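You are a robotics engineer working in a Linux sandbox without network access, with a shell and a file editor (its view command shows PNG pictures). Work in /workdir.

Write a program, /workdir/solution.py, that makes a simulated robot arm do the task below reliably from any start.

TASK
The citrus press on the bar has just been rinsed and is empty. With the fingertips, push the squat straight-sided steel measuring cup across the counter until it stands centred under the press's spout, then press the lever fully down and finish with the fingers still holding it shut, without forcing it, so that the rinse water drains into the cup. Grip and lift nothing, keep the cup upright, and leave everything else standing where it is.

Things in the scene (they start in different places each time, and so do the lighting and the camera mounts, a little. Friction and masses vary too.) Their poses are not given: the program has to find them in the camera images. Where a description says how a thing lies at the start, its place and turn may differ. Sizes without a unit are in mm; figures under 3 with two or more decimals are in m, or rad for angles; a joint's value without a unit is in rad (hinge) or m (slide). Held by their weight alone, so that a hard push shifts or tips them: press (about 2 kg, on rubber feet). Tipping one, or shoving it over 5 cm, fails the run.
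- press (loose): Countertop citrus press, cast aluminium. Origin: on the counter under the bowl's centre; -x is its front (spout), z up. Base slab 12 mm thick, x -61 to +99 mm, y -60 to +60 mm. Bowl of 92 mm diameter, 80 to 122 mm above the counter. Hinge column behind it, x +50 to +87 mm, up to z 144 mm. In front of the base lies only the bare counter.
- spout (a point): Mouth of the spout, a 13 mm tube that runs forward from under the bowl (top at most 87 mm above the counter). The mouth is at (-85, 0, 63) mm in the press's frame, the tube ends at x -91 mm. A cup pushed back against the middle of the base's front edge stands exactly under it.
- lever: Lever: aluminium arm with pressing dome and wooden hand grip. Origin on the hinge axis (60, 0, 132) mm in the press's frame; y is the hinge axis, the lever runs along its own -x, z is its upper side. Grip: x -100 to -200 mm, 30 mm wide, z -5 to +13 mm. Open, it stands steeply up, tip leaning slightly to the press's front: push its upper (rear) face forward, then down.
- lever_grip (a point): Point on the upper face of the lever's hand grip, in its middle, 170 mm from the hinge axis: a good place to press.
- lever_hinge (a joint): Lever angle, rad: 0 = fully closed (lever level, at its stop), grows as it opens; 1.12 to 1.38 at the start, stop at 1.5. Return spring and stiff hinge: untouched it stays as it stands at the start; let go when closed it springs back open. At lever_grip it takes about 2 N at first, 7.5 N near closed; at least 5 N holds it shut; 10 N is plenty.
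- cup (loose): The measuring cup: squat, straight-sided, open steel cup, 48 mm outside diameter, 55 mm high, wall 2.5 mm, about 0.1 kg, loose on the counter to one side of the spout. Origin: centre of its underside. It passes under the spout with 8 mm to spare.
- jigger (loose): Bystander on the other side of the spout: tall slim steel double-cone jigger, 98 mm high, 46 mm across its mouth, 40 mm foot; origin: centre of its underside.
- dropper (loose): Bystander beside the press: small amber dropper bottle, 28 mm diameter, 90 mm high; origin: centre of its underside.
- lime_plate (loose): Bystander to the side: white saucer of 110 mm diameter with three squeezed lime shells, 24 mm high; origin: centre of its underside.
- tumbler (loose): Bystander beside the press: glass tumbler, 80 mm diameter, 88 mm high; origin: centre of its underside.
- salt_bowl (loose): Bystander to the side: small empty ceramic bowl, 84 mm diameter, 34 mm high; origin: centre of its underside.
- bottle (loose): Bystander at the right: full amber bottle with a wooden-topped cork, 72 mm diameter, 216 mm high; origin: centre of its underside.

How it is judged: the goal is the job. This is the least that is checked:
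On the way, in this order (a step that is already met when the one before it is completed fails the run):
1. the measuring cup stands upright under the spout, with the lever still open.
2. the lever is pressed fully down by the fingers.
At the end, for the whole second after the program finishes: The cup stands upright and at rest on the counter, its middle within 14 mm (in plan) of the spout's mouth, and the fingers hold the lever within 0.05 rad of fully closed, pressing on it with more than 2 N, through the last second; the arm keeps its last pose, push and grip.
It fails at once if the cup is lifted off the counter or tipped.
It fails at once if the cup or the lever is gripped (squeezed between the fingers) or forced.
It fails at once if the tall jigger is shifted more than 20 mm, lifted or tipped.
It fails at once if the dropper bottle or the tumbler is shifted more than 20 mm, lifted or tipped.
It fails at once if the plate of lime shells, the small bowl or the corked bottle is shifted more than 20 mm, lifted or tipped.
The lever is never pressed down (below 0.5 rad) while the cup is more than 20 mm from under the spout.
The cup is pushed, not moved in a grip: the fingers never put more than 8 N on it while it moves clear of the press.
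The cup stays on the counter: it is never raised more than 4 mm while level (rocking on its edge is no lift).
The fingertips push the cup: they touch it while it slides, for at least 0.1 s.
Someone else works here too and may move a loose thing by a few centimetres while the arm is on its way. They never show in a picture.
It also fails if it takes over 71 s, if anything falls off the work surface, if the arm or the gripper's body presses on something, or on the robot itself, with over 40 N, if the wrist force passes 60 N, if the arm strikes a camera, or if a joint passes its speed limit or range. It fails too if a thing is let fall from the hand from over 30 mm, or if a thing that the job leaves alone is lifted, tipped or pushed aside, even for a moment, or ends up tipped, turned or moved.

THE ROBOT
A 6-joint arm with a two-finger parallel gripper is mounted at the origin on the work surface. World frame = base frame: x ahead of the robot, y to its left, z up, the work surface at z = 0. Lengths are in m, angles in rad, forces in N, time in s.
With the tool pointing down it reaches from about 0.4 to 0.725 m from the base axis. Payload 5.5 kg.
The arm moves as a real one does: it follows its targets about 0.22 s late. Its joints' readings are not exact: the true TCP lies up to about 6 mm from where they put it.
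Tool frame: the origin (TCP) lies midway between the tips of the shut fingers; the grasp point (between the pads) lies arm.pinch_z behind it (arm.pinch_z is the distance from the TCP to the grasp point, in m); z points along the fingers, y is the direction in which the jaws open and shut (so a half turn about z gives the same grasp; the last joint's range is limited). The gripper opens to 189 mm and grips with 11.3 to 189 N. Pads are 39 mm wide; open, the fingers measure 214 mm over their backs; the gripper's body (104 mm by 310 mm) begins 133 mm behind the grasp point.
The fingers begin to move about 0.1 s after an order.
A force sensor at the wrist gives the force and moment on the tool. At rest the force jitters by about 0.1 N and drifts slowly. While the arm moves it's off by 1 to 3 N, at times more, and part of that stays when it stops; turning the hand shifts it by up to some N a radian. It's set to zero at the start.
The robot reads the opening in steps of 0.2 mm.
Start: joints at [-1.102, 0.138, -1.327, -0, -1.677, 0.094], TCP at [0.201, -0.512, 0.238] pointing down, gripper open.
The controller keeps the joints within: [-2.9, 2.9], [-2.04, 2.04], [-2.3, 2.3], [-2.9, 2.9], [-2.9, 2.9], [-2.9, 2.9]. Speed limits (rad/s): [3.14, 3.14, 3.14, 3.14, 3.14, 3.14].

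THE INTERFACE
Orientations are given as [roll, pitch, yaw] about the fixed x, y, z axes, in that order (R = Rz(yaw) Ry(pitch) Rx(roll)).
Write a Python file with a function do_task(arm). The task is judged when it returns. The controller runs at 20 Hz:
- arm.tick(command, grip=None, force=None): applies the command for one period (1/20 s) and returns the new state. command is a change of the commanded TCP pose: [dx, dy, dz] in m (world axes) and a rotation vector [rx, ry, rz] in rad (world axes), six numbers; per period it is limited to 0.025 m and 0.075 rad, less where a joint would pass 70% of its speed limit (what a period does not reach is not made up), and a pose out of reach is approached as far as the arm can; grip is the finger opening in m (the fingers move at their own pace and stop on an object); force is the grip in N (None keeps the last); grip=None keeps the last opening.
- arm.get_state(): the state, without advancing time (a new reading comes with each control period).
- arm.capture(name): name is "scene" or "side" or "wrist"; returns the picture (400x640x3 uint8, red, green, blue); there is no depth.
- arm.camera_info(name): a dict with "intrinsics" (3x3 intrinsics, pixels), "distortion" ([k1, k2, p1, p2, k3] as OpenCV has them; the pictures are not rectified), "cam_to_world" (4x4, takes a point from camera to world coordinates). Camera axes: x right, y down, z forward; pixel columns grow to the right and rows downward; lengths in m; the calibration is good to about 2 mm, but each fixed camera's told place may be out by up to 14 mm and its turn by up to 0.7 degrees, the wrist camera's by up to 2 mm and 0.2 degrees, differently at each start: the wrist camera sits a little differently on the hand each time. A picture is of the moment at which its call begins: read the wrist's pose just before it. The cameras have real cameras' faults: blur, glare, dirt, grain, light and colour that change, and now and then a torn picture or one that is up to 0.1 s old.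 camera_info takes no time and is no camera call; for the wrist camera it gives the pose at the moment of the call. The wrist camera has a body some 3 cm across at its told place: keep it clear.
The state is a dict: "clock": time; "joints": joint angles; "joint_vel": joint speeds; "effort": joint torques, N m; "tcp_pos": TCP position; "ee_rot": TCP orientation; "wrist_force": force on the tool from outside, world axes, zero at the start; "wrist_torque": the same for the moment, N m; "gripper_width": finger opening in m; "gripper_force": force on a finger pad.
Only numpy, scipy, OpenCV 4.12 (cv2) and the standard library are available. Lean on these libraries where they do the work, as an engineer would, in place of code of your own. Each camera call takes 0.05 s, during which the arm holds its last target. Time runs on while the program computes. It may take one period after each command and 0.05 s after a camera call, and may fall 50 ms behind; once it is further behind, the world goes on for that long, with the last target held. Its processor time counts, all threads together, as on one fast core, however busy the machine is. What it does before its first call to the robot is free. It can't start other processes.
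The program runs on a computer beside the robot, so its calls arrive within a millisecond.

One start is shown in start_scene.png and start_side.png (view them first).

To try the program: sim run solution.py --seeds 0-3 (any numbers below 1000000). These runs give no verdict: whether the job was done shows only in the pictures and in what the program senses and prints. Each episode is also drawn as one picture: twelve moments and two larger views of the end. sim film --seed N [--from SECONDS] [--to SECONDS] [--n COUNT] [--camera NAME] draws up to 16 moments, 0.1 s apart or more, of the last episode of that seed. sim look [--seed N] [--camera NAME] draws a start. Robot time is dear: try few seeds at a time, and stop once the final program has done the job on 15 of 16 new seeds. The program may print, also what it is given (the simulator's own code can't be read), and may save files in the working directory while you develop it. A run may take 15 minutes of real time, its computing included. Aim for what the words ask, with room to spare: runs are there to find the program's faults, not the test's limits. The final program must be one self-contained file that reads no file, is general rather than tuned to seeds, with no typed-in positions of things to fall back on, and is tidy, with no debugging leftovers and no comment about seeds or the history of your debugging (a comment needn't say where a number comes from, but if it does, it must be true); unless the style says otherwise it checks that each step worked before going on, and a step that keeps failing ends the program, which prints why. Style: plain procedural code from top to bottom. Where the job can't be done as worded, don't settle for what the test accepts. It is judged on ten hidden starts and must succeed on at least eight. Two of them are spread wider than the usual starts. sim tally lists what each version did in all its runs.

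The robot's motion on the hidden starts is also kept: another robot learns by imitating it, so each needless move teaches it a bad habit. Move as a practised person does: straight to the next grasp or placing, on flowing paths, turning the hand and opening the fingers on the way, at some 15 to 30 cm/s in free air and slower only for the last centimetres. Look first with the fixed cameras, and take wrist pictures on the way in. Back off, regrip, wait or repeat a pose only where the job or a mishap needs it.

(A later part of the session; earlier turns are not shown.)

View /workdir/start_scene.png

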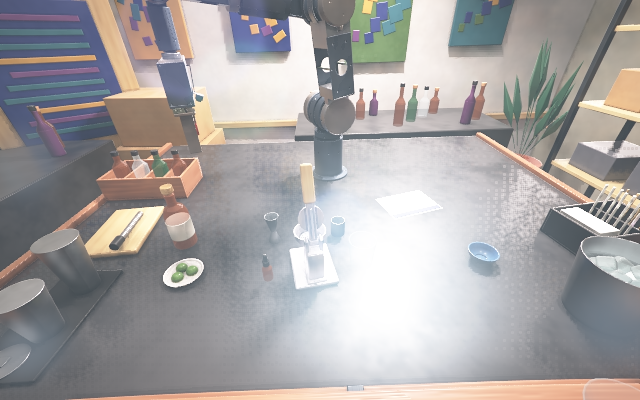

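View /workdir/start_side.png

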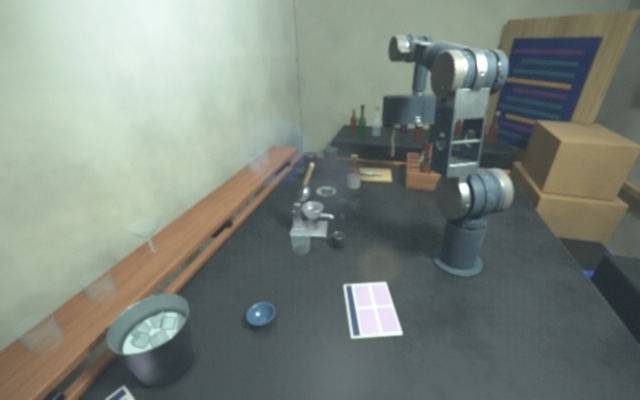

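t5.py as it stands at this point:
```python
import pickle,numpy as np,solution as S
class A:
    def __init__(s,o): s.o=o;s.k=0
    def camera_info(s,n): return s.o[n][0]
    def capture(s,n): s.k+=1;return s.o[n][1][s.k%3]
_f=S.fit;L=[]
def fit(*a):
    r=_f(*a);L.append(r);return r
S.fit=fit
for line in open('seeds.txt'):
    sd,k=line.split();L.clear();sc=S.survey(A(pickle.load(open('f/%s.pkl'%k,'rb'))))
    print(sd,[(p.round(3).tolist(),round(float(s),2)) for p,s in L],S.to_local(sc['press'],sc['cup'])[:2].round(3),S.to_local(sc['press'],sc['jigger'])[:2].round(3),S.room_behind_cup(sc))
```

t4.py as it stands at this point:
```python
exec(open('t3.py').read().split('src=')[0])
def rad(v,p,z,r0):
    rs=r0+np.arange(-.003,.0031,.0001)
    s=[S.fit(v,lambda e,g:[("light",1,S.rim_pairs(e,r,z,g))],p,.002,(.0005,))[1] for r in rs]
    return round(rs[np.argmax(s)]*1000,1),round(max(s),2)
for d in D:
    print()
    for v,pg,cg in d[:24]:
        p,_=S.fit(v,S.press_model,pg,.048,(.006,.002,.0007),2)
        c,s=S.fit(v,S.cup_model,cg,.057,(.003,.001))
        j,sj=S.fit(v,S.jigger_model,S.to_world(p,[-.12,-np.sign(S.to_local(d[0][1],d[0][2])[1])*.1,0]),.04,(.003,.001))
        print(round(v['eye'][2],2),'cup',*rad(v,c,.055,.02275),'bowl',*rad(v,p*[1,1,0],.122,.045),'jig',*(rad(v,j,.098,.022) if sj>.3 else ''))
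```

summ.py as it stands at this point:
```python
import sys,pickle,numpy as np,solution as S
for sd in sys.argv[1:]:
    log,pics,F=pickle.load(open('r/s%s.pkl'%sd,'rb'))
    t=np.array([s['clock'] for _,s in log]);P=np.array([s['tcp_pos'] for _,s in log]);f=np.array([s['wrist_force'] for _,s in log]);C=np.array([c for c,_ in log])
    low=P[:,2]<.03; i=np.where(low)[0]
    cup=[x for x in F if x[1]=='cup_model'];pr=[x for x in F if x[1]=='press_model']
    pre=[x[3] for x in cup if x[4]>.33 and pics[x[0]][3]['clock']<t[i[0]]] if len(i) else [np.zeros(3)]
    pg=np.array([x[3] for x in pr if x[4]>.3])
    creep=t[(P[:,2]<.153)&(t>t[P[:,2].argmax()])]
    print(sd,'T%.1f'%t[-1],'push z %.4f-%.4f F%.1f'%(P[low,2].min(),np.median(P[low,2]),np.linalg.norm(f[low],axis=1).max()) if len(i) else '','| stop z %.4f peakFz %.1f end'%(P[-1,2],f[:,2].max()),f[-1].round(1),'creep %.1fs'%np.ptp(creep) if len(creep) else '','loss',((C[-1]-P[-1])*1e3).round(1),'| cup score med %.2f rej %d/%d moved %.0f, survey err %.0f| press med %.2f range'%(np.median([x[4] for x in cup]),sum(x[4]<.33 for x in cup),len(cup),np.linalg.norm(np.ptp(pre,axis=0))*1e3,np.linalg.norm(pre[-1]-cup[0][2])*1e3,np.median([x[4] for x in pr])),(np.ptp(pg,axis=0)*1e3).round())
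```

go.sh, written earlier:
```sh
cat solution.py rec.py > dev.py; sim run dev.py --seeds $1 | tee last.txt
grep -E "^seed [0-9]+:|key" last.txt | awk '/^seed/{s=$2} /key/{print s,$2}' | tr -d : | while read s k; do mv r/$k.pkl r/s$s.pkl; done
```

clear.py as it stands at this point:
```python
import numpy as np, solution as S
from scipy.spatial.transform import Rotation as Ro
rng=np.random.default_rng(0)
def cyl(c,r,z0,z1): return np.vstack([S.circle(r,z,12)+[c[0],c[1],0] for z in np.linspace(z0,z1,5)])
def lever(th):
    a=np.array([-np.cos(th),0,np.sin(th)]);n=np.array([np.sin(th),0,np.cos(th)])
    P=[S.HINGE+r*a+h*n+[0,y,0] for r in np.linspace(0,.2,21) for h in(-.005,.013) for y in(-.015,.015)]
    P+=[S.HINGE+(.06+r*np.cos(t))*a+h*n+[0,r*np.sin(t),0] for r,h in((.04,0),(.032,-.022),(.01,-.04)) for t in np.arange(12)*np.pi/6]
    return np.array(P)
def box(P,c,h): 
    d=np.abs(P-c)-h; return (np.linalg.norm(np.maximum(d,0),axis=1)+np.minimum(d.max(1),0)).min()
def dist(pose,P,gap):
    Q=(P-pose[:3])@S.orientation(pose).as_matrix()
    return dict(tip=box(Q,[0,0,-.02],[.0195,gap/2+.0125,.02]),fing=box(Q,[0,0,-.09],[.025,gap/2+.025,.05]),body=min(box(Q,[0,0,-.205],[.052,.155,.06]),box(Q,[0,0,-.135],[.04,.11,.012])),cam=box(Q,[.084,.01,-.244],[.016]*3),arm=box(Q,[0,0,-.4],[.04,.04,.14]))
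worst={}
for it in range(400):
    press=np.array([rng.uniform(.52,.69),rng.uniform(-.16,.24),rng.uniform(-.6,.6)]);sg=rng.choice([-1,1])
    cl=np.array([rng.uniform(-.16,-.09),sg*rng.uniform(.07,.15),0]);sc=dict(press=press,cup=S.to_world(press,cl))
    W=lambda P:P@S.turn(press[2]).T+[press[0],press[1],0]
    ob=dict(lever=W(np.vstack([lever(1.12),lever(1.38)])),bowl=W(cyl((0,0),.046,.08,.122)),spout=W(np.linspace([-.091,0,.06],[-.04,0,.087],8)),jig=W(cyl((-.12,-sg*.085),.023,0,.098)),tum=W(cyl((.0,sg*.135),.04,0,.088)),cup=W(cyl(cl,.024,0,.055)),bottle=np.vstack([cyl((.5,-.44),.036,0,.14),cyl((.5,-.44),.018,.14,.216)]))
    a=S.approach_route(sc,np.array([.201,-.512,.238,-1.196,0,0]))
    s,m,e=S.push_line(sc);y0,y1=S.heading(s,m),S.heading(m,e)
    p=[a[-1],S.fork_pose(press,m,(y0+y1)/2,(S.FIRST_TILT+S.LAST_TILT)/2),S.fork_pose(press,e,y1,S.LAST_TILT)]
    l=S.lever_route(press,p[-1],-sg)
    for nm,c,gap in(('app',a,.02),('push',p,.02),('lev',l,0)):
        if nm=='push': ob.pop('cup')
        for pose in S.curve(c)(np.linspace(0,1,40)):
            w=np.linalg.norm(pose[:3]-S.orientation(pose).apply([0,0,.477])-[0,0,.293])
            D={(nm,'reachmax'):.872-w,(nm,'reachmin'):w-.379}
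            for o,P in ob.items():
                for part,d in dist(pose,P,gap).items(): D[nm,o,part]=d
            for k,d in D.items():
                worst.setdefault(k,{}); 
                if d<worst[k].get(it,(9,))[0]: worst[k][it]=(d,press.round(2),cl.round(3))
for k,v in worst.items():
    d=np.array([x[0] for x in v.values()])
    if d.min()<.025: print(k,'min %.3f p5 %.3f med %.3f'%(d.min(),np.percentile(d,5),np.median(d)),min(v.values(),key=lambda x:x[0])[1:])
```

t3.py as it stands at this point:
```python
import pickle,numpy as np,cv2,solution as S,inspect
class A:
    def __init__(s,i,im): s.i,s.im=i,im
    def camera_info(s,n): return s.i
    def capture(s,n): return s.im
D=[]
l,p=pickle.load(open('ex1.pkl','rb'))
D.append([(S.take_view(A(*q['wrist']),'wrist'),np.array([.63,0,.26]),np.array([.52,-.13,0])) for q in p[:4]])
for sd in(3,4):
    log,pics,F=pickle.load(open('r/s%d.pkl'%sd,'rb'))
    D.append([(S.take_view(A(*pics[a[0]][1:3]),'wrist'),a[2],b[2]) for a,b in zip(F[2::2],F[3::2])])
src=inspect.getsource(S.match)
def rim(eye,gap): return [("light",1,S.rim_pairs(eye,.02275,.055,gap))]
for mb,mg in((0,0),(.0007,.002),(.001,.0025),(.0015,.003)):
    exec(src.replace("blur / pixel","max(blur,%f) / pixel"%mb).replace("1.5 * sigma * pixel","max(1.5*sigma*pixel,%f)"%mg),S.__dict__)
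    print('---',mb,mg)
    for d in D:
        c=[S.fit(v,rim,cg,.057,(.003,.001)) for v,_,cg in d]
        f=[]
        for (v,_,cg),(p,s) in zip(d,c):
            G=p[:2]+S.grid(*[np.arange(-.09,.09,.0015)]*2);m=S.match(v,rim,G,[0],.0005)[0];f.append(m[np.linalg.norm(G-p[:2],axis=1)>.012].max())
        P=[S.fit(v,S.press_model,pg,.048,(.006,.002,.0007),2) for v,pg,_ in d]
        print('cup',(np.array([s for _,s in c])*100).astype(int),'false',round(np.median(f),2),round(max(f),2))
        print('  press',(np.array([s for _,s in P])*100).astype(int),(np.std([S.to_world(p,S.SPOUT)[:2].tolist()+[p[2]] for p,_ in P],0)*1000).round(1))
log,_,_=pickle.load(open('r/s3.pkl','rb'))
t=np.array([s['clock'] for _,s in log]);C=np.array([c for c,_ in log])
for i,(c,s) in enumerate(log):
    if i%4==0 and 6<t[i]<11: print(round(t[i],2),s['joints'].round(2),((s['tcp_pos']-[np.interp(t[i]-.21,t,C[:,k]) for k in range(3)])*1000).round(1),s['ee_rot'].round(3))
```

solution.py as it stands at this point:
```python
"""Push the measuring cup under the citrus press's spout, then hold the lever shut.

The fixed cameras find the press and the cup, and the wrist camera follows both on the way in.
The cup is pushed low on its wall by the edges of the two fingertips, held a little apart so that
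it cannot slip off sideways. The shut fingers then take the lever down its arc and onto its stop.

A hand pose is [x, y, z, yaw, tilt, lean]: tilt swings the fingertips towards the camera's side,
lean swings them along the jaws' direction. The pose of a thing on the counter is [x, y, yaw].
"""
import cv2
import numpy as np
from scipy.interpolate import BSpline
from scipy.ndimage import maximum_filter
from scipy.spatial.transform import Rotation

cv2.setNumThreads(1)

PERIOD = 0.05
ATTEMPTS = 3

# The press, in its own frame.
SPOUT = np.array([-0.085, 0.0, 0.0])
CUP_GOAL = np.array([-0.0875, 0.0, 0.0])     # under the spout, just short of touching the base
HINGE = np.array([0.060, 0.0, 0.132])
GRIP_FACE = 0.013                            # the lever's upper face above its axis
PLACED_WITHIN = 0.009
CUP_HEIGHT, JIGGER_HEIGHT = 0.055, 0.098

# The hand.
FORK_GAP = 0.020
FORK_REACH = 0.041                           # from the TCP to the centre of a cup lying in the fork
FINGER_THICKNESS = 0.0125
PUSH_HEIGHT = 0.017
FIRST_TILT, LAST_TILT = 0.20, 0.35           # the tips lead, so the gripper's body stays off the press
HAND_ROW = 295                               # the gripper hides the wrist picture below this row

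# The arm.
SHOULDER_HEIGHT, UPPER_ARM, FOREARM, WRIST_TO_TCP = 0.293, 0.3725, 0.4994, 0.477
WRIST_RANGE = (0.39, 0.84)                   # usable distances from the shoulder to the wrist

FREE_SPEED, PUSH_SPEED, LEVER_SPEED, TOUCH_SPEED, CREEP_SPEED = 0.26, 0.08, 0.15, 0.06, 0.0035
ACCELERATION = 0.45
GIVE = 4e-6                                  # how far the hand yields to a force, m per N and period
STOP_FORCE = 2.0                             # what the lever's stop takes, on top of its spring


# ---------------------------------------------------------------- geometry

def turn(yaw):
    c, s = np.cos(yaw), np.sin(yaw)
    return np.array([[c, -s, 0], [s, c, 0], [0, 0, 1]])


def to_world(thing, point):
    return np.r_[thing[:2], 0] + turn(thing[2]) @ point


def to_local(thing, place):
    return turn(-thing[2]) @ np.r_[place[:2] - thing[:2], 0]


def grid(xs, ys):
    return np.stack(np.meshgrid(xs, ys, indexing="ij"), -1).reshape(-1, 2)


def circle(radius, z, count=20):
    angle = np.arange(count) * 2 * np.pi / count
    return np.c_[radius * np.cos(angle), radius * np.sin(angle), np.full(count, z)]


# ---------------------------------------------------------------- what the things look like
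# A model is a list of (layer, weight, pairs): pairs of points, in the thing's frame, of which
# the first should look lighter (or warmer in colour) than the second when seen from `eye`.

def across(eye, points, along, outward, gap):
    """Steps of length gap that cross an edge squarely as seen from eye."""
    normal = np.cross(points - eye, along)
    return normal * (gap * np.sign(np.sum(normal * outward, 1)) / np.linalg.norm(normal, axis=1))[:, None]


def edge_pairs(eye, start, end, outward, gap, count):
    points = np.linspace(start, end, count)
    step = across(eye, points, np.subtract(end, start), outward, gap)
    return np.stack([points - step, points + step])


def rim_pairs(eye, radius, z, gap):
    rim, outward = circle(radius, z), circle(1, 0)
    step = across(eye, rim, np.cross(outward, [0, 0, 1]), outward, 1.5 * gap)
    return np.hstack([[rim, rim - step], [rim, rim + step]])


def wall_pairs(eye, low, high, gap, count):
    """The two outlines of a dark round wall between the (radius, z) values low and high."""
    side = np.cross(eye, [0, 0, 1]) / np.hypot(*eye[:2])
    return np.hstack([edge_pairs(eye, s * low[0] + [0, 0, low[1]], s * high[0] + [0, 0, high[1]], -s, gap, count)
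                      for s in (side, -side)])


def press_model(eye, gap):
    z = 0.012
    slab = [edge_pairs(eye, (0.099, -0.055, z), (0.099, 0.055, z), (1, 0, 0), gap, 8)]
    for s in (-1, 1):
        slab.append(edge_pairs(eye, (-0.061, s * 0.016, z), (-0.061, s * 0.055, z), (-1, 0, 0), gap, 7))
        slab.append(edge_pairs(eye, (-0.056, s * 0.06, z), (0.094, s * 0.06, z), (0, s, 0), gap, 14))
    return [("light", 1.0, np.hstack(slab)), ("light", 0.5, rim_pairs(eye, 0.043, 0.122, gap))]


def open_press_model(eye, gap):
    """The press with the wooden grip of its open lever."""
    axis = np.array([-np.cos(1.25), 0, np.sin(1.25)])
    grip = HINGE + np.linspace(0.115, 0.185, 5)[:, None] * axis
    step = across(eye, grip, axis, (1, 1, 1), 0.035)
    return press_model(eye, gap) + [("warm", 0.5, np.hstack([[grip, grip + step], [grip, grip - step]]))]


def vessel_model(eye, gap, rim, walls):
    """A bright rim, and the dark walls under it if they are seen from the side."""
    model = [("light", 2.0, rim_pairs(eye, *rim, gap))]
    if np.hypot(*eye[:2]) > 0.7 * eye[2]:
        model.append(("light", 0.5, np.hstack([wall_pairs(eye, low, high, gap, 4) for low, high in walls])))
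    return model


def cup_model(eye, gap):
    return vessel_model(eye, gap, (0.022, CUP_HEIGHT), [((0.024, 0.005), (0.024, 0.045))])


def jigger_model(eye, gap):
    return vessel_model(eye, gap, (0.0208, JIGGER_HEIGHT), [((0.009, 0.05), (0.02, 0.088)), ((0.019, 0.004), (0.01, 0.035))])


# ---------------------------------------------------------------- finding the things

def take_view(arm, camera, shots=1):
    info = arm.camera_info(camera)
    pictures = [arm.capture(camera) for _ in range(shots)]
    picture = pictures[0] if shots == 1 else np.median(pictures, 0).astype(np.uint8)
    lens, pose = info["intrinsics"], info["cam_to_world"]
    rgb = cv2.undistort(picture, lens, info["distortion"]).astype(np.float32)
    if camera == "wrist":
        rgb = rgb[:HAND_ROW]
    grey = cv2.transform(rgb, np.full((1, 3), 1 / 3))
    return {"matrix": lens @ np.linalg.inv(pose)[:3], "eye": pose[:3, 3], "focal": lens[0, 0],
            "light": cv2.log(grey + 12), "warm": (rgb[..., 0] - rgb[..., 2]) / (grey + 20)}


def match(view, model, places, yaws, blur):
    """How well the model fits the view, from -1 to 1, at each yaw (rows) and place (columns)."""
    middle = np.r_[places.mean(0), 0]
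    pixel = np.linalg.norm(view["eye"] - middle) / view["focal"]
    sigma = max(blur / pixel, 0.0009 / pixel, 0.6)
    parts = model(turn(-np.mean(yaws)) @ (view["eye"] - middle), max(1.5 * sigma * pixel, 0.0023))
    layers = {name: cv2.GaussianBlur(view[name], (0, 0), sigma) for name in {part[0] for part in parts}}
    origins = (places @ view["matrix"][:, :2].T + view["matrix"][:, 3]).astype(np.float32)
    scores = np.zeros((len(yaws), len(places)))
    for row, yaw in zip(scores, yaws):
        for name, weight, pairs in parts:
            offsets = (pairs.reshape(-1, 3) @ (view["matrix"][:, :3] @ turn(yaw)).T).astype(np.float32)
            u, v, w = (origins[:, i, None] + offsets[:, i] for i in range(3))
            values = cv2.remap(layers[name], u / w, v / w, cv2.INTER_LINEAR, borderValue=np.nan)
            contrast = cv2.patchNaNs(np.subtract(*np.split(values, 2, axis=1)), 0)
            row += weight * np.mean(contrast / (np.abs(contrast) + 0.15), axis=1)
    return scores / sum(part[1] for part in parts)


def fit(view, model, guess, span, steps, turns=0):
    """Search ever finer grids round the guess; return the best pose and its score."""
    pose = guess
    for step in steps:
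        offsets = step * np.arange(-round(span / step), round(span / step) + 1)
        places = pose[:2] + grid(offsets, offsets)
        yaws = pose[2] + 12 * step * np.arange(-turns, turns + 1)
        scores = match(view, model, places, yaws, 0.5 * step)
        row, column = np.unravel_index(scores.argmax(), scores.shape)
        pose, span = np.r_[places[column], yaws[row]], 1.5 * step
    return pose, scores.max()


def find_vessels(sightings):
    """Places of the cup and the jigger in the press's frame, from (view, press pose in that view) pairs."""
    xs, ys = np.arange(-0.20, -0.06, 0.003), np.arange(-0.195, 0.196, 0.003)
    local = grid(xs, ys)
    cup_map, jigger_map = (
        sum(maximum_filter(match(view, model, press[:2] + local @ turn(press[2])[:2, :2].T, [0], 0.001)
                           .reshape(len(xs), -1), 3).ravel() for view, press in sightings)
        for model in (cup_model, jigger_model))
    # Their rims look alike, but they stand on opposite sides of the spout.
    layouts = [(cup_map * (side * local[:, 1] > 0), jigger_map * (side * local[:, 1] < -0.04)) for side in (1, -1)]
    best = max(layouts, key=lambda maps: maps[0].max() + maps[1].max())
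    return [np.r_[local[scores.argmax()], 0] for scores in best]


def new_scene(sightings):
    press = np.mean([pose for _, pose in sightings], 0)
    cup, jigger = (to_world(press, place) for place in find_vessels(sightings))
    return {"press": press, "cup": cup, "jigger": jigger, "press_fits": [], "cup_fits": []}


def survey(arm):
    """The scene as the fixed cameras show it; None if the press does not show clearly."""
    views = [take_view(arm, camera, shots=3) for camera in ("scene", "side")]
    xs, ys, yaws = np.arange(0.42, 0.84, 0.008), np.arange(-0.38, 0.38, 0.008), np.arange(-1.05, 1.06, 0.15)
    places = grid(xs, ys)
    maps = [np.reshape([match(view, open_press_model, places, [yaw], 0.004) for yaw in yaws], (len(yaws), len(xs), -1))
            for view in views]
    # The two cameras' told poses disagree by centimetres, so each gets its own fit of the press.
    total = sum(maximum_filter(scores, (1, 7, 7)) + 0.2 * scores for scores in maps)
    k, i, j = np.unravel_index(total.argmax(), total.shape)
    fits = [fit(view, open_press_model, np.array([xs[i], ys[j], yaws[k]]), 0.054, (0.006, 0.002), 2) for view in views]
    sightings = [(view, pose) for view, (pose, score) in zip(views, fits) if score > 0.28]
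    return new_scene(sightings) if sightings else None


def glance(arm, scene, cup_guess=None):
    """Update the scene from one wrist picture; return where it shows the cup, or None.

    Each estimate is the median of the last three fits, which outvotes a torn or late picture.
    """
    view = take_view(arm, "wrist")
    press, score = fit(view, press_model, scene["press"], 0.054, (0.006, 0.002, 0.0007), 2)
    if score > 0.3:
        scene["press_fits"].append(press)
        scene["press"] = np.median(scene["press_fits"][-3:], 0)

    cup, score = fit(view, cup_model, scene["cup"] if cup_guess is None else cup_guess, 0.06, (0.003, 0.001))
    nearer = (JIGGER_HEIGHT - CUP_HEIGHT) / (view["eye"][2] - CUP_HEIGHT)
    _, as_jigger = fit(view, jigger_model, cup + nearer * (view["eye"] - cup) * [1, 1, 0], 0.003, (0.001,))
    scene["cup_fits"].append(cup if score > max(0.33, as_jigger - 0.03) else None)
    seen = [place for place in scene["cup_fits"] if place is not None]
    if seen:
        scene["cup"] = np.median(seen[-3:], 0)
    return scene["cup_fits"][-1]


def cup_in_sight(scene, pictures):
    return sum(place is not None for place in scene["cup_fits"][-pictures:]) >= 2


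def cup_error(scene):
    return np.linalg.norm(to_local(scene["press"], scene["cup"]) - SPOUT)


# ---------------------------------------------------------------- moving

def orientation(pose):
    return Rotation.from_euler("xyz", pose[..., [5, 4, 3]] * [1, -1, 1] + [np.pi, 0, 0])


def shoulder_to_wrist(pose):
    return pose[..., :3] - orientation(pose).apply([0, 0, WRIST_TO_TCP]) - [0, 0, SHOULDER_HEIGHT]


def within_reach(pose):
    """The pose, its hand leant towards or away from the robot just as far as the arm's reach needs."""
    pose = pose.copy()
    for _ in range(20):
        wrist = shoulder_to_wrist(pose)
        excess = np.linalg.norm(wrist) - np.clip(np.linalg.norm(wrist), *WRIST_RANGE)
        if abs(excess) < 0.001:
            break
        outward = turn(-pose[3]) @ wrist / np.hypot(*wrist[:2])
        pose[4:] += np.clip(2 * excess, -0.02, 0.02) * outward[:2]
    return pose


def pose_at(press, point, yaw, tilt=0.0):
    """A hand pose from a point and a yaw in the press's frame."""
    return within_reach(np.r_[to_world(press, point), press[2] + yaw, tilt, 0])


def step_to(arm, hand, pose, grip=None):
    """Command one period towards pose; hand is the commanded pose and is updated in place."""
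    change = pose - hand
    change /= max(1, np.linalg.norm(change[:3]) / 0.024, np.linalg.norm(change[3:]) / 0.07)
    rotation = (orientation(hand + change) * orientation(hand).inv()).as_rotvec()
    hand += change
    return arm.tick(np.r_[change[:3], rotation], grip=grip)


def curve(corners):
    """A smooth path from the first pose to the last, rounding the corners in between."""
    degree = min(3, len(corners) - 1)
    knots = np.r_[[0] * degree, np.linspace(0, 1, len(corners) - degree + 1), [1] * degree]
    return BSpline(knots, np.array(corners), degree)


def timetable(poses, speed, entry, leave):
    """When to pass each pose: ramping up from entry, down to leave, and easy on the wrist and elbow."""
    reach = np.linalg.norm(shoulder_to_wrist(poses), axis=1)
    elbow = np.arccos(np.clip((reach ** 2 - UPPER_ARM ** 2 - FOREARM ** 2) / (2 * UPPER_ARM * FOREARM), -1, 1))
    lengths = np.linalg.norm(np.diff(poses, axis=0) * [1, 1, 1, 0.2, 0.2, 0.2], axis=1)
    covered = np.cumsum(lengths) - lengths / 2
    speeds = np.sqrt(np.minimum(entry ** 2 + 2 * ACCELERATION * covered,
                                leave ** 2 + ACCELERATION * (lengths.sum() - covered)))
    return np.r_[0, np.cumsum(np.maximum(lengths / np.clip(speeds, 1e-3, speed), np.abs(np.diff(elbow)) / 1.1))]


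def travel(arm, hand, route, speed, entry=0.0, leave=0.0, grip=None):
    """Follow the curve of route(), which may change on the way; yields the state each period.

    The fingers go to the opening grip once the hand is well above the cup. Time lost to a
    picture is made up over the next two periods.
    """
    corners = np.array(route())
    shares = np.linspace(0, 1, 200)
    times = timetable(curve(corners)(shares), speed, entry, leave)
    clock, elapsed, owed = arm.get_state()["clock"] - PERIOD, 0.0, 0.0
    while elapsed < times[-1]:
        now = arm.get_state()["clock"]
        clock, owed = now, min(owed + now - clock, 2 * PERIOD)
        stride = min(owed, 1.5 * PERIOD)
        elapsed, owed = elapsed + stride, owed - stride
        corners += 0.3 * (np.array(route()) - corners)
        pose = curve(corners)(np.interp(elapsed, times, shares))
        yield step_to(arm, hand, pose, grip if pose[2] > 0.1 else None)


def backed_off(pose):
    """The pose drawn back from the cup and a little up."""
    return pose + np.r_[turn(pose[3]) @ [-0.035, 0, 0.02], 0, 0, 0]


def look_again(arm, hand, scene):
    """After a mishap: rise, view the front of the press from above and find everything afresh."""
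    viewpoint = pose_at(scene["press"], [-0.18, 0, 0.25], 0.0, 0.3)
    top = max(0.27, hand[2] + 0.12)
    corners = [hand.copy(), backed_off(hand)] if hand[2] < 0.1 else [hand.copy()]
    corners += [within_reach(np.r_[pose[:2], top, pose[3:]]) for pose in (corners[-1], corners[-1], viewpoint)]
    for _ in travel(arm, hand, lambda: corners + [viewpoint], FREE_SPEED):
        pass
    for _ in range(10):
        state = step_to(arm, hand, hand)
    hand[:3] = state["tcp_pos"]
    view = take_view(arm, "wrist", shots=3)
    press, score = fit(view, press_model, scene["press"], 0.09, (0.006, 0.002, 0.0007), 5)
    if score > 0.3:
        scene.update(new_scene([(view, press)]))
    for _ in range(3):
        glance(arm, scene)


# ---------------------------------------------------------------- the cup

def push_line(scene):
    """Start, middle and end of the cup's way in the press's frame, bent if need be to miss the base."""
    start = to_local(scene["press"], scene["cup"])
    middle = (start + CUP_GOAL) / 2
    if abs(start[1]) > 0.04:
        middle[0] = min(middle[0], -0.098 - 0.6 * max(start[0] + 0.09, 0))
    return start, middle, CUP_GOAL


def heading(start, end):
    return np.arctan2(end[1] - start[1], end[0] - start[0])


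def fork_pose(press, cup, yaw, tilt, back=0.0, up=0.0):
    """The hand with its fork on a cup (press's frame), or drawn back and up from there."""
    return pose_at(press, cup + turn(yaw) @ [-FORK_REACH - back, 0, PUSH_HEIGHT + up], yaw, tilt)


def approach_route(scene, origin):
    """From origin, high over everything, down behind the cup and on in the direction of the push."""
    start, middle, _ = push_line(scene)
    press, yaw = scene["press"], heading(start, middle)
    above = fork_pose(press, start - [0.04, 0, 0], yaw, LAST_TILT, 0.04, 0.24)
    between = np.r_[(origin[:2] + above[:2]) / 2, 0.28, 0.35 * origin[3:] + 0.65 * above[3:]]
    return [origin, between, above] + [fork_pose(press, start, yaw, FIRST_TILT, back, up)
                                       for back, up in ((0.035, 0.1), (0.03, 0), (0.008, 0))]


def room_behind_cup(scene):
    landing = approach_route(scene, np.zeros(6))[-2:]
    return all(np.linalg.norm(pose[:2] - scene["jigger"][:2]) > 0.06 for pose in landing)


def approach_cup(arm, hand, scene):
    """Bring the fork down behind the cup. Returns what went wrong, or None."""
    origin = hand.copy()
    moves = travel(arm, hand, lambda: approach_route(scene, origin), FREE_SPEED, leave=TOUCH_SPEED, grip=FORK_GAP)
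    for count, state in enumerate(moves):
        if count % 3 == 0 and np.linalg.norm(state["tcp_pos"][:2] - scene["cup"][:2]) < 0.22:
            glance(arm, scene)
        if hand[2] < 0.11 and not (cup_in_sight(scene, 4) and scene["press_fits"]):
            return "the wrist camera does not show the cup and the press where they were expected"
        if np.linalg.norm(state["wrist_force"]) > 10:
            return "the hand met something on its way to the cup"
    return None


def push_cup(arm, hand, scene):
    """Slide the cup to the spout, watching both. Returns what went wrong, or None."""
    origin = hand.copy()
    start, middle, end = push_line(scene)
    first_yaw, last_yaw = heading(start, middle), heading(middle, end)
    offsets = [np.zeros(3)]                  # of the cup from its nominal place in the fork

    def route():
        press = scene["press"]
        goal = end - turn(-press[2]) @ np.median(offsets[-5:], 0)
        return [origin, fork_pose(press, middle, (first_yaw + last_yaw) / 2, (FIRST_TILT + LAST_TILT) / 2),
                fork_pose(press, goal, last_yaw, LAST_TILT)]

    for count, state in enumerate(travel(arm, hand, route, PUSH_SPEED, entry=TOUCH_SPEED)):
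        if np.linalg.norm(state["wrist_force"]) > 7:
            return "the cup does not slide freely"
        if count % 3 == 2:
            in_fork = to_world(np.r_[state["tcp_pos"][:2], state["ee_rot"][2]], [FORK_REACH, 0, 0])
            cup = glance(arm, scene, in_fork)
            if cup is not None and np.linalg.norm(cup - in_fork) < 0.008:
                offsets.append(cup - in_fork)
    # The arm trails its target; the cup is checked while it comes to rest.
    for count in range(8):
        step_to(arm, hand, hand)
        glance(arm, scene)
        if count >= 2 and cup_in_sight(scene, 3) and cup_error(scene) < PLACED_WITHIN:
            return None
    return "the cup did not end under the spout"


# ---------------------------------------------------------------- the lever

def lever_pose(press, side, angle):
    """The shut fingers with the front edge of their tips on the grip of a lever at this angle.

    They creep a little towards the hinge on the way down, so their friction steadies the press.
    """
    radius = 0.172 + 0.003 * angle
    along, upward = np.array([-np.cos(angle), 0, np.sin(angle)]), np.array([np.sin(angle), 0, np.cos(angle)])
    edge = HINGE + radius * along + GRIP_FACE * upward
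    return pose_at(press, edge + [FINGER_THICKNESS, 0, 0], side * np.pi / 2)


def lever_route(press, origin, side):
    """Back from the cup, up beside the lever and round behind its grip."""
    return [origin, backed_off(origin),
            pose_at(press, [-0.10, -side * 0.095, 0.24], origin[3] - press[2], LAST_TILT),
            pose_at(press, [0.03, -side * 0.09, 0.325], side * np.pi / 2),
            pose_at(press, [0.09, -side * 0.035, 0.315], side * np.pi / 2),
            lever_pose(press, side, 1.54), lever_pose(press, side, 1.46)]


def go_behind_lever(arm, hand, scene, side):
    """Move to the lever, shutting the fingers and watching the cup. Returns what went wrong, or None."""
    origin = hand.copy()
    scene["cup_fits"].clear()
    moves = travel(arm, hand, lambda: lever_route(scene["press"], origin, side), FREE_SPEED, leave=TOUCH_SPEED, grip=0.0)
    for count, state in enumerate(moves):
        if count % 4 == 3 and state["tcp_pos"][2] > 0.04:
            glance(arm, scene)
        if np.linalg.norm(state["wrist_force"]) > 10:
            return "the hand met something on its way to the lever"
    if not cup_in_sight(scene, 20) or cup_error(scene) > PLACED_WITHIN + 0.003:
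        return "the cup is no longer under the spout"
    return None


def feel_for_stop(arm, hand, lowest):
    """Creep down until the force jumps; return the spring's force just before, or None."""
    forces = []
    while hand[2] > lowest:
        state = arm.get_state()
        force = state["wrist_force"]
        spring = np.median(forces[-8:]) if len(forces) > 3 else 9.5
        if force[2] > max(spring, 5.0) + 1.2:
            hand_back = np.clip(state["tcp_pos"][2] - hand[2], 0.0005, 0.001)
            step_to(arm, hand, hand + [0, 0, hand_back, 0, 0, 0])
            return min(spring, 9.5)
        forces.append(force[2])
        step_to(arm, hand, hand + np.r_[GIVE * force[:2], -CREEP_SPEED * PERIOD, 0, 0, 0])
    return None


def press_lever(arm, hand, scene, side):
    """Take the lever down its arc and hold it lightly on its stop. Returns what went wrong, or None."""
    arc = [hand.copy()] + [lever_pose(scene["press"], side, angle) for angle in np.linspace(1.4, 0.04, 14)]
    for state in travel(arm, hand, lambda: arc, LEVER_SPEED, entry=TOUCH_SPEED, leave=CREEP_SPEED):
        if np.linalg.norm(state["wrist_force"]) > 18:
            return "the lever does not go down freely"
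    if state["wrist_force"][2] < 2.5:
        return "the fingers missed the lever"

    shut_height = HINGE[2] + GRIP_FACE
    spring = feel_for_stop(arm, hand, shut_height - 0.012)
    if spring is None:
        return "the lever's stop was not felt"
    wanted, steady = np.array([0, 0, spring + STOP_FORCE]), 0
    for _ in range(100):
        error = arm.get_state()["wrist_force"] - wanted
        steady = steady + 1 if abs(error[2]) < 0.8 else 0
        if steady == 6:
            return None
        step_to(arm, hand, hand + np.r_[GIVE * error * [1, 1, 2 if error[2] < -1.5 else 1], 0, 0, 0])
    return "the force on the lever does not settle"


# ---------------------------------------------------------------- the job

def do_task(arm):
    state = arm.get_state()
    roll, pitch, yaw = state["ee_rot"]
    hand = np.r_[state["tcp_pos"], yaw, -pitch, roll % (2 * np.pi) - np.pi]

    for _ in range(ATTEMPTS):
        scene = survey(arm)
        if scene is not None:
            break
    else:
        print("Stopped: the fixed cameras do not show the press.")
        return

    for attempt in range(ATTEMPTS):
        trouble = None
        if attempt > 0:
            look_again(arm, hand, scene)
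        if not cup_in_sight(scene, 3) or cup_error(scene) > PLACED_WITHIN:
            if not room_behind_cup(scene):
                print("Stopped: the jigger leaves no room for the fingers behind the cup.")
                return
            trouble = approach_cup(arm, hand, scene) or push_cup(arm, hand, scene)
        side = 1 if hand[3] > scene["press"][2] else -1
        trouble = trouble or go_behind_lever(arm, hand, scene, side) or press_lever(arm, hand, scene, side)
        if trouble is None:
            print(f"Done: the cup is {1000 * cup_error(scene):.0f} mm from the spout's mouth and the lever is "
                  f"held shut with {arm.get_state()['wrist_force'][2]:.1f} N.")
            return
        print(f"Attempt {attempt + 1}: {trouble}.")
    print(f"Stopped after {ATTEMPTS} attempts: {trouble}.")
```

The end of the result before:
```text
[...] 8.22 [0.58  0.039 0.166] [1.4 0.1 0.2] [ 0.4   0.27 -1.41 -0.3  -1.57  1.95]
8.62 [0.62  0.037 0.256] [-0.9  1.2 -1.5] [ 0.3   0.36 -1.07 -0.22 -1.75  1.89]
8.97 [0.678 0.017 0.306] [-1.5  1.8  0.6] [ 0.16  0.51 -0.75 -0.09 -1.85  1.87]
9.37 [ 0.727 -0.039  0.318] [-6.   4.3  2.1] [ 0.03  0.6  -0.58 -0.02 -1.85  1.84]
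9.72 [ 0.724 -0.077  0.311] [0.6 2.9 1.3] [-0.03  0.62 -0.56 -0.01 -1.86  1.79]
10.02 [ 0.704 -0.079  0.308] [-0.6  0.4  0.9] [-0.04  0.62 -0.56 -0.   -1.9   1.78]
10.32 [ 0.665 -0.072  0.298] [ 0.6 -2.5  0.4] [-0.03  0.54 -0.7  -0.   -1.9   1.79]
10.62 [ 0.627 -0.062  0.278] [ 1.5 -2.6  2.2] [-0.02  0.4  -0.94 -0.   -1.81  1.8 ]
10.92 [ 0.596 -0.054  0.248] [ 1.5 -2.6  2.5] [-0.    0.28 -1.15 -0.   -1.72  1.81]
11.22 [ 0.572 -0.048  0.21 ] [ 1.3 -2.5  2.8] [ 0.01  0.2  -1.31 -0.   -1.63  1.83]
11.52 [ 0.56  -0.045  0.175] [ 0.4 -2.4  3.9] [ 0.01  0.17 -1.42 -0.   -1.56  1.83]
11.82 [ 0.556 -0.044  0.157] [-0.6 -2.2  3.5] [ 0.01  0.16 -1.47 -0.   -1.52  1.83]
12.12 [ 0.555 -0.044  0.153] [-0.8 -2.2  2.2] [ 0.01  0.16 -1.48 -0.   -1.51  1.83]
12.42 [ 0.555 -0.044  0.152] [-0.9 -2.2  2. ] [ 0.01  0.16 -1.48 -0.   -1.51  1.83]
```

```bash
cd /workdir; python3 - <<'E'
s=open('solution.py').read()
def rep(a,b):
    global s
    assert s.count(a)==1,a
    s=s.replace(a,b)
rep('''    return vessel_model(eye, gap, (0.022, CUP_HEIGHT), [((0.024, 0.005), (0.024, 0.045))])
''','''    """The cup, with as much of the dark ring round its floor as shows through its mouth."""
    model = vessel_model(eye, gap, (0.022, CUP_HEIGHT), [((0.024, 0.005), (0.024, 0.045))])
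    ring = rim_pairs(eye, 0.0185, 0.003, gap)[::-1]
    at_mouth = ring[1] + (eye - ring[1]) * CUP_HEIGHT / eye[2]
    shows = np.linalg.norm(at_mouth[:, :2], axis=1) < 0.0205
    if shows.any():
        model.append(("light", 2.0 * shows.mean(), ring[:, shows]))
    return model
''')
rep("row += weight * np.mean(contrast / (np.abs(contrast) + 0.15), axis=1)","row += weight * np.maximum(np.mean(contrast / (np.abs(contrast) + 0.13), axis=1), 0)")
rep("from -1 to 1","from 0 to 1")
a=s.index("def glance");b=s.index("def cup_in_sight")
s=s[:a]+'''def glance(arm, scene, in_fork=None):
    """Update the scene from one wrist picture; return where it shows the cup, or None.

    The cup is sought round its last place, or closely round in_fork while it is being pushed.
    Each estimate is the median of the last three fits, which outvotes a torn or late picture.
    """
    view = take_view(arm, "wrist")
    press, score = fit(view, press_model, scene["press"], 0.054, (0.006, 0.002, 0.0007), 2)
    if score > 0.22:
        scene["press_fits"].append(press)
        scene["press"] = np.median(scene["press_fits"][-3:], 0)

    if in_fork is None:
        cup, score = fit(view, cup_model, scene["cup"], 0.06, (0.003, 0.001))
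        nearer = (JIGGER_HEIGHT - CUP_HEIGHT) / (view["eye"][2] - CUP_HEIGHT)
        _, as_jigger = fit(view, jigger_model, cup + nearer * (view["eye"] - cup) * [1, 1, 0], 0.003, (0.001,))
        needed = max(0.3, as_jigger - 0.1)
    else:
        cup, score = fit(view, cup_model, in_fork, 0.012, (0.001,))
        needed = 0.23
    scene["cup_fits"].append(cup if score > needed else None)
    seen = [place for place in scene["cup_fits"] if place is not None]
    if seen:
        scene["cup"] = np.median(seen[-3:], 0)
    return scene["cup_fits"][-1]


'''+s[b:]
rep('''def within_reach(pose):''','''def rough_joints(pose):
    """Rough angles of the base, the elbow and the last joint: the three that near their speed limits."""
    wrist = shoulder_to_wrist(pose)
    base = np.arctan2(wrist[..., 1], wrist[..., 0])
    bend = (np.sum(wrist ** 2, -1) - UPPER_ARM ** 2 - FOREARM ** 2) / (2 * UPPER_ARM * FOREARM)
    return np.stack([base, np.arccos(np.clip(bend, -1, 1)), base - pose[..., 3]], -1)


def within_reach(pose):''')
rep('''is updated in place."""
    change = pose - hand
    change /= max(1, np.linalg.norm(change[:3]) / 0.024, np.linalg.norm(change[3:]) / 0.07)
''','''is updated in place.

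    The step is kept inside the controller's limits, since what it cuts off would be lost.
    """
    change = pose - hand
    change /= max(1, np.linalg.norm(change[:3]) / 0.024, np.linalg.norm(change[3:]) / 0.07,
                  np.abs(rough_joints(pose) - rough_joints(hand)).max() / 0.09)
''')
rep('''easy on the wrist and elbow."""
    reach = np.linalg.norm(shoulder_to_wrist(poses), axis=1)
    elbow = np.arccos(np.clip((reach ** 2 - UPPER_ARM ** 2 - FOREARM ** 2) / (2 * UPPER_ARM * FOREARM), -1, 1))
''','''easy on the joints."""
    swings = np.abs(np.diff(rough_joints(poses), axis=0)).max(1)
''')
rep("np.abs(np.diff(elbow)) / 1.1","swings / JOINT_SPEED")
rep("ACCELERATION = 0.45\n","ACCELERATION, JOINT_SPEED = 0.45, 1.15\n")
rep('''    picture is made up over the next two periods.
''','''    picture is made up over the next two periods. While the route shifts, the hand slows down.
''')
rep('''        elapsed, owed = elapsed + stride, owed - stride
        corners += 0.3 * (np.array(route()) - corners)
''','''        shift = np.array(route()) - corners
        behind = np.linalg.norm(shift[-1, :3])
        corners += shift * min(0.3, 0.005 / max(behind, 1e-6))
        elapsed, owed = elapsed + stride * np.interp(behind, [0.012, 0.03], [1, 0.3]), owed - stride
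''')
rep('''and not (cup_in_sight(scene, 4) and scene["press_fits"]):
            return "the wrist camera does not show the cup and the press where they were expected"''','''and not cup_in_sight(scene, 4):
            return "the wrist camera does not show the cup where it was expected"''')
rep("scene[\"cup\"][:2]) < 0.22:","scene[\"cup\"][:2]) < 0.25:")
rep('''def push_line(scene):''','''def push_line(press, cup):''')
rep('''start = to_local(scene["press"], scene["cup"])
    middle''','''start = to_local(press, cup)
    middle''')
rep('''    start, middle, _ = push_line(scene)
    press, yaw = scene["press"], heading(start, middle)
''','''    press = scene["press"]
    start, middle, _ = push_line(press, scene["cup"])
    yaw = heading(start, middle)
''')
a=s.index("def push_cup");b=s.index("# ---------------------------------------------------------------- the lever")
s=s[:a]+'''def push_route(press, origin, cup, offset):
    """Through the cup at its first place to the spout; offset is how the cup lies in the fork."""
    start, middle, end = push_line(press, cup)
    first_yaw, last_yaw = heading(start, middle), heading(middle, end)
    return [origin, fork_pose(press, middle, (first_yaw + last_yaw) / 2, (FIRST_TILT + LAST_TILT) / 2),
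            fork_pose(press, end - turn(-press[2]) @ offset, last_yaw, LAST_TILT)]


def fork_centre(state):
    return to_world(np.r_[state["tcp_pos"][:2], state["ee_rot"][2]], [FORK_REACH, 0, 0])


def push_cup(arm, hand, scene):
    """Slide the cup to the spout, watching both. Returns what went wrong, or None."""
    origin, first_place, offsets = hand.copy(), scene["cup"], [np.zeros(3)]
    scene["press_fits"].clear()
    moves = travel(arm, hand, lambda: push_route(scene["press"], origin, first_place, np.median(offsets[-5:], 0)),
                   PUSH_SPEED, entry=TOUCH_SPEED)
    for count, state in enumerate(moves):
        if np.linalg.norm(state["wrist_force"]) > 7:
            return "the cup does not slide freely"
        if count % 3 == 2 and count > 5:
            cup = glance(arm, scene, fork_centre(state))
            if cup is not None:
                offsets.append(cup - fork_centre(state))
            if count > 15 and not cup_in_sight(scene, 5):
                return "the cup is not in front of the fingers"
    # The arm trails its target; the cup is checked while it comes to rest.
    for count in range(8):
        glance(arm, scene, fork_centre(step_to(arm, hand, hand)))
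        if count >= 2 and scene["press_fits"] and cup_is_placed(scene):
            return None
    return "the cup did not end under the spout"


'''+s[b:]
rep('''# ---------------------------------------------------------------- moving''','''def cup_is_placed(scene):
    return cup_in_sight(scene, 3) and cup_error(scene) < PLACED_WITHIN


# ---------------------------------------------------------------- moving''')
rep("if not cup_in_sight(scene, 3) or cup_error(scene) > PLACED_WITHIN:","if not cup_is_placed(scene):")
rep('''            hand_back = np.clip(state["tcp_pos"][2] - hand[2], 0.0005, 0.001)
            step_to(arm, hand, hand + [0, 0, hand_back, 0, 0, 0])
''','''            step_to(arm, hand, hand + [0, 0, 0.13 * CREEP_SPEED, 0, 0, 0])      # take back the target's lead
''')
rep('''        state = arm.get_state()
        force = state["wrist_force"]
''','''        force = arm.get_state()["wrist_force"]
''')
rep("GIVE * force[:2]","2 * GIVE * force[:2]")
rep("GIVE = 4e-6","GIVE = 6e-6")
rep("abs(error[2]) < 0.8","abs(error[2]) < 1.2")
rep("GIVE * error * [1, 1, 2 if error[2] < -1.5 else 1]","GIVE * error")
rep("np.linspace(1.4, 0.04, 14)","np.linspace(1.4, 0.025, 14)")
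rep("shut_height - 0.012","shut_height - 0.016")
open('solution.py','w').write(s)
c=open('clear.py').read().replace("S.push_line(sc)","S.push_line(press,sc['cup'])");open('clear.py','w').write(c)
E
sed -i 's/\.33/.3/g' summ.py
python3 t5.py | awk '{print}' | cut -c1-150; cat > t4.py <<'E'
exec(open('t3.py').read().split('src=')[0])
def both(v,p,z):
    out=[]
    for m,h in((S.cup_model,.055),(S.jigger_model,.098)):
        q=np.r_[p[:2],z];q=v['eye']+(q-v['eye'])*(v['eye'][2]-h)/(v['eye'][2]-z);q[2]=0
        out.append(S.fit(v,m,q,.004,(.001,))[1])
    return np.round(out,2).tolist()
for sd in (4,5,6):
    log,pics,F=pickle.load(open('r/s%d.pkl'%sd,'rb'));sg=None
    for k,(i,m,g,p,s) in enumerate(F):
        if m!='cup_model' or s<.33:continue
        v=S.take_view(A(*pics[i][1:3]),'wrist');pr=F[k-1][3]
        if v['eye'][2]<.33 or i%2:continue
        sg=sg or np.sign(S.to_local(pr,p)[1])
        j,sj=S.fit(v,S.jigger_model,S.to_world(pr,[-.12,-sg*.1,0]),.04,(.003,.001))
        print(round(v['eye'][2],2),'cup',both(v,p,.055),'jig',both(v,j,.098) if sj>.4 else '')
E
sed -i 's/^for sd in(3,4):/for sd in ():/' t3.py; python3 t4.py
```

```text
0 [([0.588, -0.042, -0.45], 0.54), ([0.6, -0.01, -0.426], 0.45)] [-0.11   0.108] [-0.107 -0.063] True
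1 [([0.634, -0.002, 0.252], 0.49), ([0.612, 0.012, 0.276], 0.56)] [-0.14  -0.099] [-0.122  0.117] True
2 [([0.646, 0.04, -0.15], 0.6), ([0.656, 0.06, -0.15], 0.45)] [-0.119 -0.105] [-0.11   0.084] True
3 [([0.632, 0.032, 0.45], 0.29), ([0.646, -0.018, 0.402], 0.48)] [-0.128  0.105] [-0.146 -0.144] True
4 [([0.638, -0.066, -0.228], 0.49), ([0.652, -0.036, -0.252], 0.43)] [-0.134  0.12 ] [-0.125 -0.096] True
5 [([0.566, 0.118, -0.102], 0.61), ([0.562, 0.132, -0.102], 0.46)] [-0.128  0.093] [-0.104 -0.105] True
6 [([0.57, 0.032, 0.0], 0.52), ([0.576, 0.04, -0.024], 0.47)] [-0.14  -0.129] [-0.119  0.111] True
7 [([0.544, 0.054, 0.024], 0.62), ([0.556, 0.058, 0.048], 0.56)] [-0.128 -0.12 ] [-0.11   0.075] True
8 [([0.538, 0.234, 0.648], 0.48), ([0.508, 0.226, 0.648], 0.48)] [-0.128  0.099] [-0.131 -0.114] True
9 [([0.584, -0.074, 0.204], 0.6), ([0.584, -0.026, 0.252], 0.54)] [-0.125 -0.111] [-0.11   0.114] True
10 [([0.618, -0.148, -0.426], 0.49), ([0.614, -0.12, -0.45], 0.46)] [-0.14   0.111] [-0.101 -0.09 ] True
11 [([0.53, -0.052, -0.378], 0.54), ([0.554, -0.042, -0.45], 0.49)] [-0.104  0.081] [-0.122 -0.111] True
12 [([0.588, 0.03, -0.126], 0.57), ([0.58, 0.032, -0.126], 0.63)] [-0.11  -0.129] [-0.131  0.111] True
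13 [([0.668, 0.062, -0.6], 0.51), ([0.662, 0.06, -0.624], 0.49)] [-0.11   0.105] [-0.101 -0.12 ] True
14 [([0.58, -0.102, 0.348], 0.56), ([0.588, -0.104, 0.348], 0.55)] [-0.122 -0.102] [-0.128  0.111] True
15 [([0.612, 0.064, -0.396], 0.56), ([0.598, 0.082, -0.324], 0.47)] [-0.134  0.117] [-0.11  -0.093] True
16 [([0.55, 0.044, 0.072], 0.55), ([0.538, 0.018, 0.096], 0.53)] [-0.113 -0.123] [-0.143  0.123] True
17 [([0.62, -0.048, 0.0], 0.66), ([0.614, -0.056, 0.024], 0.52)] [-0.143 -0.12 ] [-0.128  0.096] True
18 [([0.616, 0.108, -0.174], 0.55), ([0.602, 0.132, -0.246], 0.42)] [-0.137 -0.108] [-0.119  0.105] True
19 [([0.62, -0.008, -0.474], 0.53), ([0.642, -0.006, -0.498], 0.53)] [-0.107 -0.093] [-0.119  0.114] True
20 [([0.602, 0.026, 0.198], 0.54), ([0.608, 0.03, 0.222], 0.58)] [-0.125 -0.108] [-0.134  0.075] True
21 [([0.56, 0.136, 0.048], 0.48), ([0.55, 0.152, 0.072], 0.56)] [-0.107  0.093] [-0.119 -0.123] True
22 [([0.62, -0.032, -0.174], 0.38), ([0.62, -0.026, -0.222], 0.52)] [-0.122 -0.102] [-0.098  0.123] True
23 [([0.616, -0.062, -0.474], 0.54), ([0.618, -0.058, -0.426], 0.53)] [-0.125 -0.114] [-0.11   0.081] True
0.51 cup [0.73, 0.57] jig [0.57, 0.81]
0.47 cup [0.72, 0.49] jig 
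0.4 cup [0.78, 0.14] jig 
0.42 cup [0.62, 0.4] jig [0.27, 0.83]
0.53 cup [0.64, 0.68] jig [0.51, 0.85]
0.56 cup [0.72, 0.71] jig [0.52, 0.84]
0.51 cup [0.42, 0.36] jig [0.47, 0.71]
0.47 cup [0.61, 0.39] jig 
0.39 cup [0.6, 0.11] jig 
0.51 cup [0.54, 0.41] jig [0.51, 0.82]
0.51 cup [0.52, 0.45] jig [0.51, 0.82]
0.52 cup [0.56, 0.48] jig [0.5, 0.76]
0.53 cup [0.56, 0.6] jig [0.57, 0.84]
0.54 cup [0.6, 0.58] jig [0.59, 0.84]
0.56 cup [0.44, 0.48] jig [0.59, 0.85]
0.56 cup [0.61, 0.73] jig [0.52, 0.84]
0.52 cup [0.65, 0.59] jig 
0.48 cup [0.69, 0.59] jig 
0.51 cup [0.73, 0.59] jig [0.43, 0.75]
0.51 cup [0.73, 0.59] jig [0.42, 0.75]
0.51 cup [0.7, 0.58] jig [0.44, 0.75]
0.52 cup [0.71, 0.63] jig [0.51, 0.76]
0.52 cup [0.66, 0.52] jig [0.56, 0.75]
0.48 cup [0.62, 0.53] jig 
0.39 cup [0.66, 0.16] jig 
0.51 cup [0.61, 0.47] jig [0.45, 0.78]
```

```bash
cd /workdir; python3 - <<'E'
s=open('solution.py').read()
s=s.replace('''    sightings = [(view, pose) for view, (pose, score) in zip(views, fits) if score > 0.28]''','''    needed = max(0.28, 0.68 * max(score for _, score in fits))
    sightings = [(view, pose) for view, (pose, score) in zip(views, fits) if score > needed]''').replace("as_jigger - 0.1)","as_jigger - 0.13)")
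open('solution.py','w').write(s)
E
bash go.sh 6-10; python3 summ.py 6 7 8 9 10
```

```text
seed 6: ran (16.58 s, 0.38 s of it while the program computed)
  peaks (forces smoothed over 0.04 s; joint_speed as a share of its limit): {'wrist_N': 14.51, 'joint_speed': 0.33}
  printed:
    key 1.21157
    Done: the cup is 2 mm from the spout's mouth and the lever is held shut with 10.0 N.
seed 7: ran (16.39 s, 0.44 s of it while the program computed)
  peaks (forces smoothed over 0.04 s; joint_speed as a share of its limit): {'wrist_N': 13.89, 'joint_speed': 0.32}
  printed:
    key 1.20014
    Done: the cup is 4 mm from the spout's mouth and the lever is held shut with 9.8 N.
seed 8: ran (17.04 s, 0.39 s of it while the program computed)
  peaks (forces smoothed over 0.04 s; joint_speed as a share of its limit): {'wrist_N': 13.53, 'joint_speed': 0.41}
  printed:
    key 1.24594
    Done: the cup is 5 mm from the spout's mouth and the lever is held shut with 9.7 N.
seed 9: ran (16.56 s, 0.46 s of it while the program computed)
  peaks (forces smoothed over 0.04 s; joint_speed as a share of its limit): {'wrist_N': 14.08, 'joint_speed': 0.34}
  printed:
    key 1.21068
    Done: the cup is 3 mm from the spout's mouth and the lever is held shut with 9.8 N.
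seed 10: ran (16.75 s, 0.4 s of it while the program computed)
  peaks (forces smoothed over 0.04 s; joint_speed as a share of its limit): {'wrist_N': 13.21, 'joint_speed': 0.36}
  printed:
    key 1.21108
    Done: the cup is 5 mm from the spout's mouth and the lever is held shut with 10.1 N.
seed 6 drawn, picture: /workdir/pics/film_37_6.png
seed 7 drawn, picture: /workdir/pics/film_37_7.png
seed 8 drawn, picture: /workdir/pics/film_37_8.png
seed 9 drawn, picture: /workdir/pics/film_37_9.png
seed 10 drawn, picture: /workdir/pics/film_37_10.png
5 run
6 T15.3 push z 0.0163-0.0177 F5.0 | stop z 0.1418 peakFz 14.9 end [-1.2 -0.1 10. ] creep 3.8s loss [-2.  -0.4 -2.8] | cup score med 0.57 rej 0/28 moved 20, survey err 4| press med 0.36 range [ 2.  3. 47.]
7 T15.0 push z 0.0161-0.0174 F4.4 | stop z 0.1419 peakFz 14.3 end [-1.5 -0.5  9.8] creep 3.6s loss [-1.5 -0.2 -2.5] | cup score med 0.70 rej 0/28 moved 6, survey err 7| press med 0.44 range [ 6.  2. 49.]
8 T15.7 push z 0.0173-0.0174 F2.3 | stop z 0.1418 peakFz 13.4 end [-1.  -1.3  9.7] creep 3.6s loss [-1.4 -0.6 -3. ] | cup score med 0.61 rej 0/28 moved 20, survey err 20| press med 0.47 range [ 5. 20. 44.]
9 T15.2 push z 0.0166-0.0174 F4.4 | stop z 0.1415 peakFz 14.1 end [-1.1  0.1  9.8] creep 3.8s loss [-1.9 -1.7 -2.4] | cup score med 0.62 rej 0/28 moved 28, survey err 27| press med 0.37 range [ 4.  4. 24.]
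10 T15.4 push z 0.0155-0.0174 F3.7 | stop z 0.1413 peakFz 13.2 end [-1.6  0.3 10.1] creep 3.7s loss [-0.5  2.4 -2.8] | cup score med 0.56 rej 1/29 moved 5, survey err 25| press med 0.43 range [ 6.  7. 53.]
```

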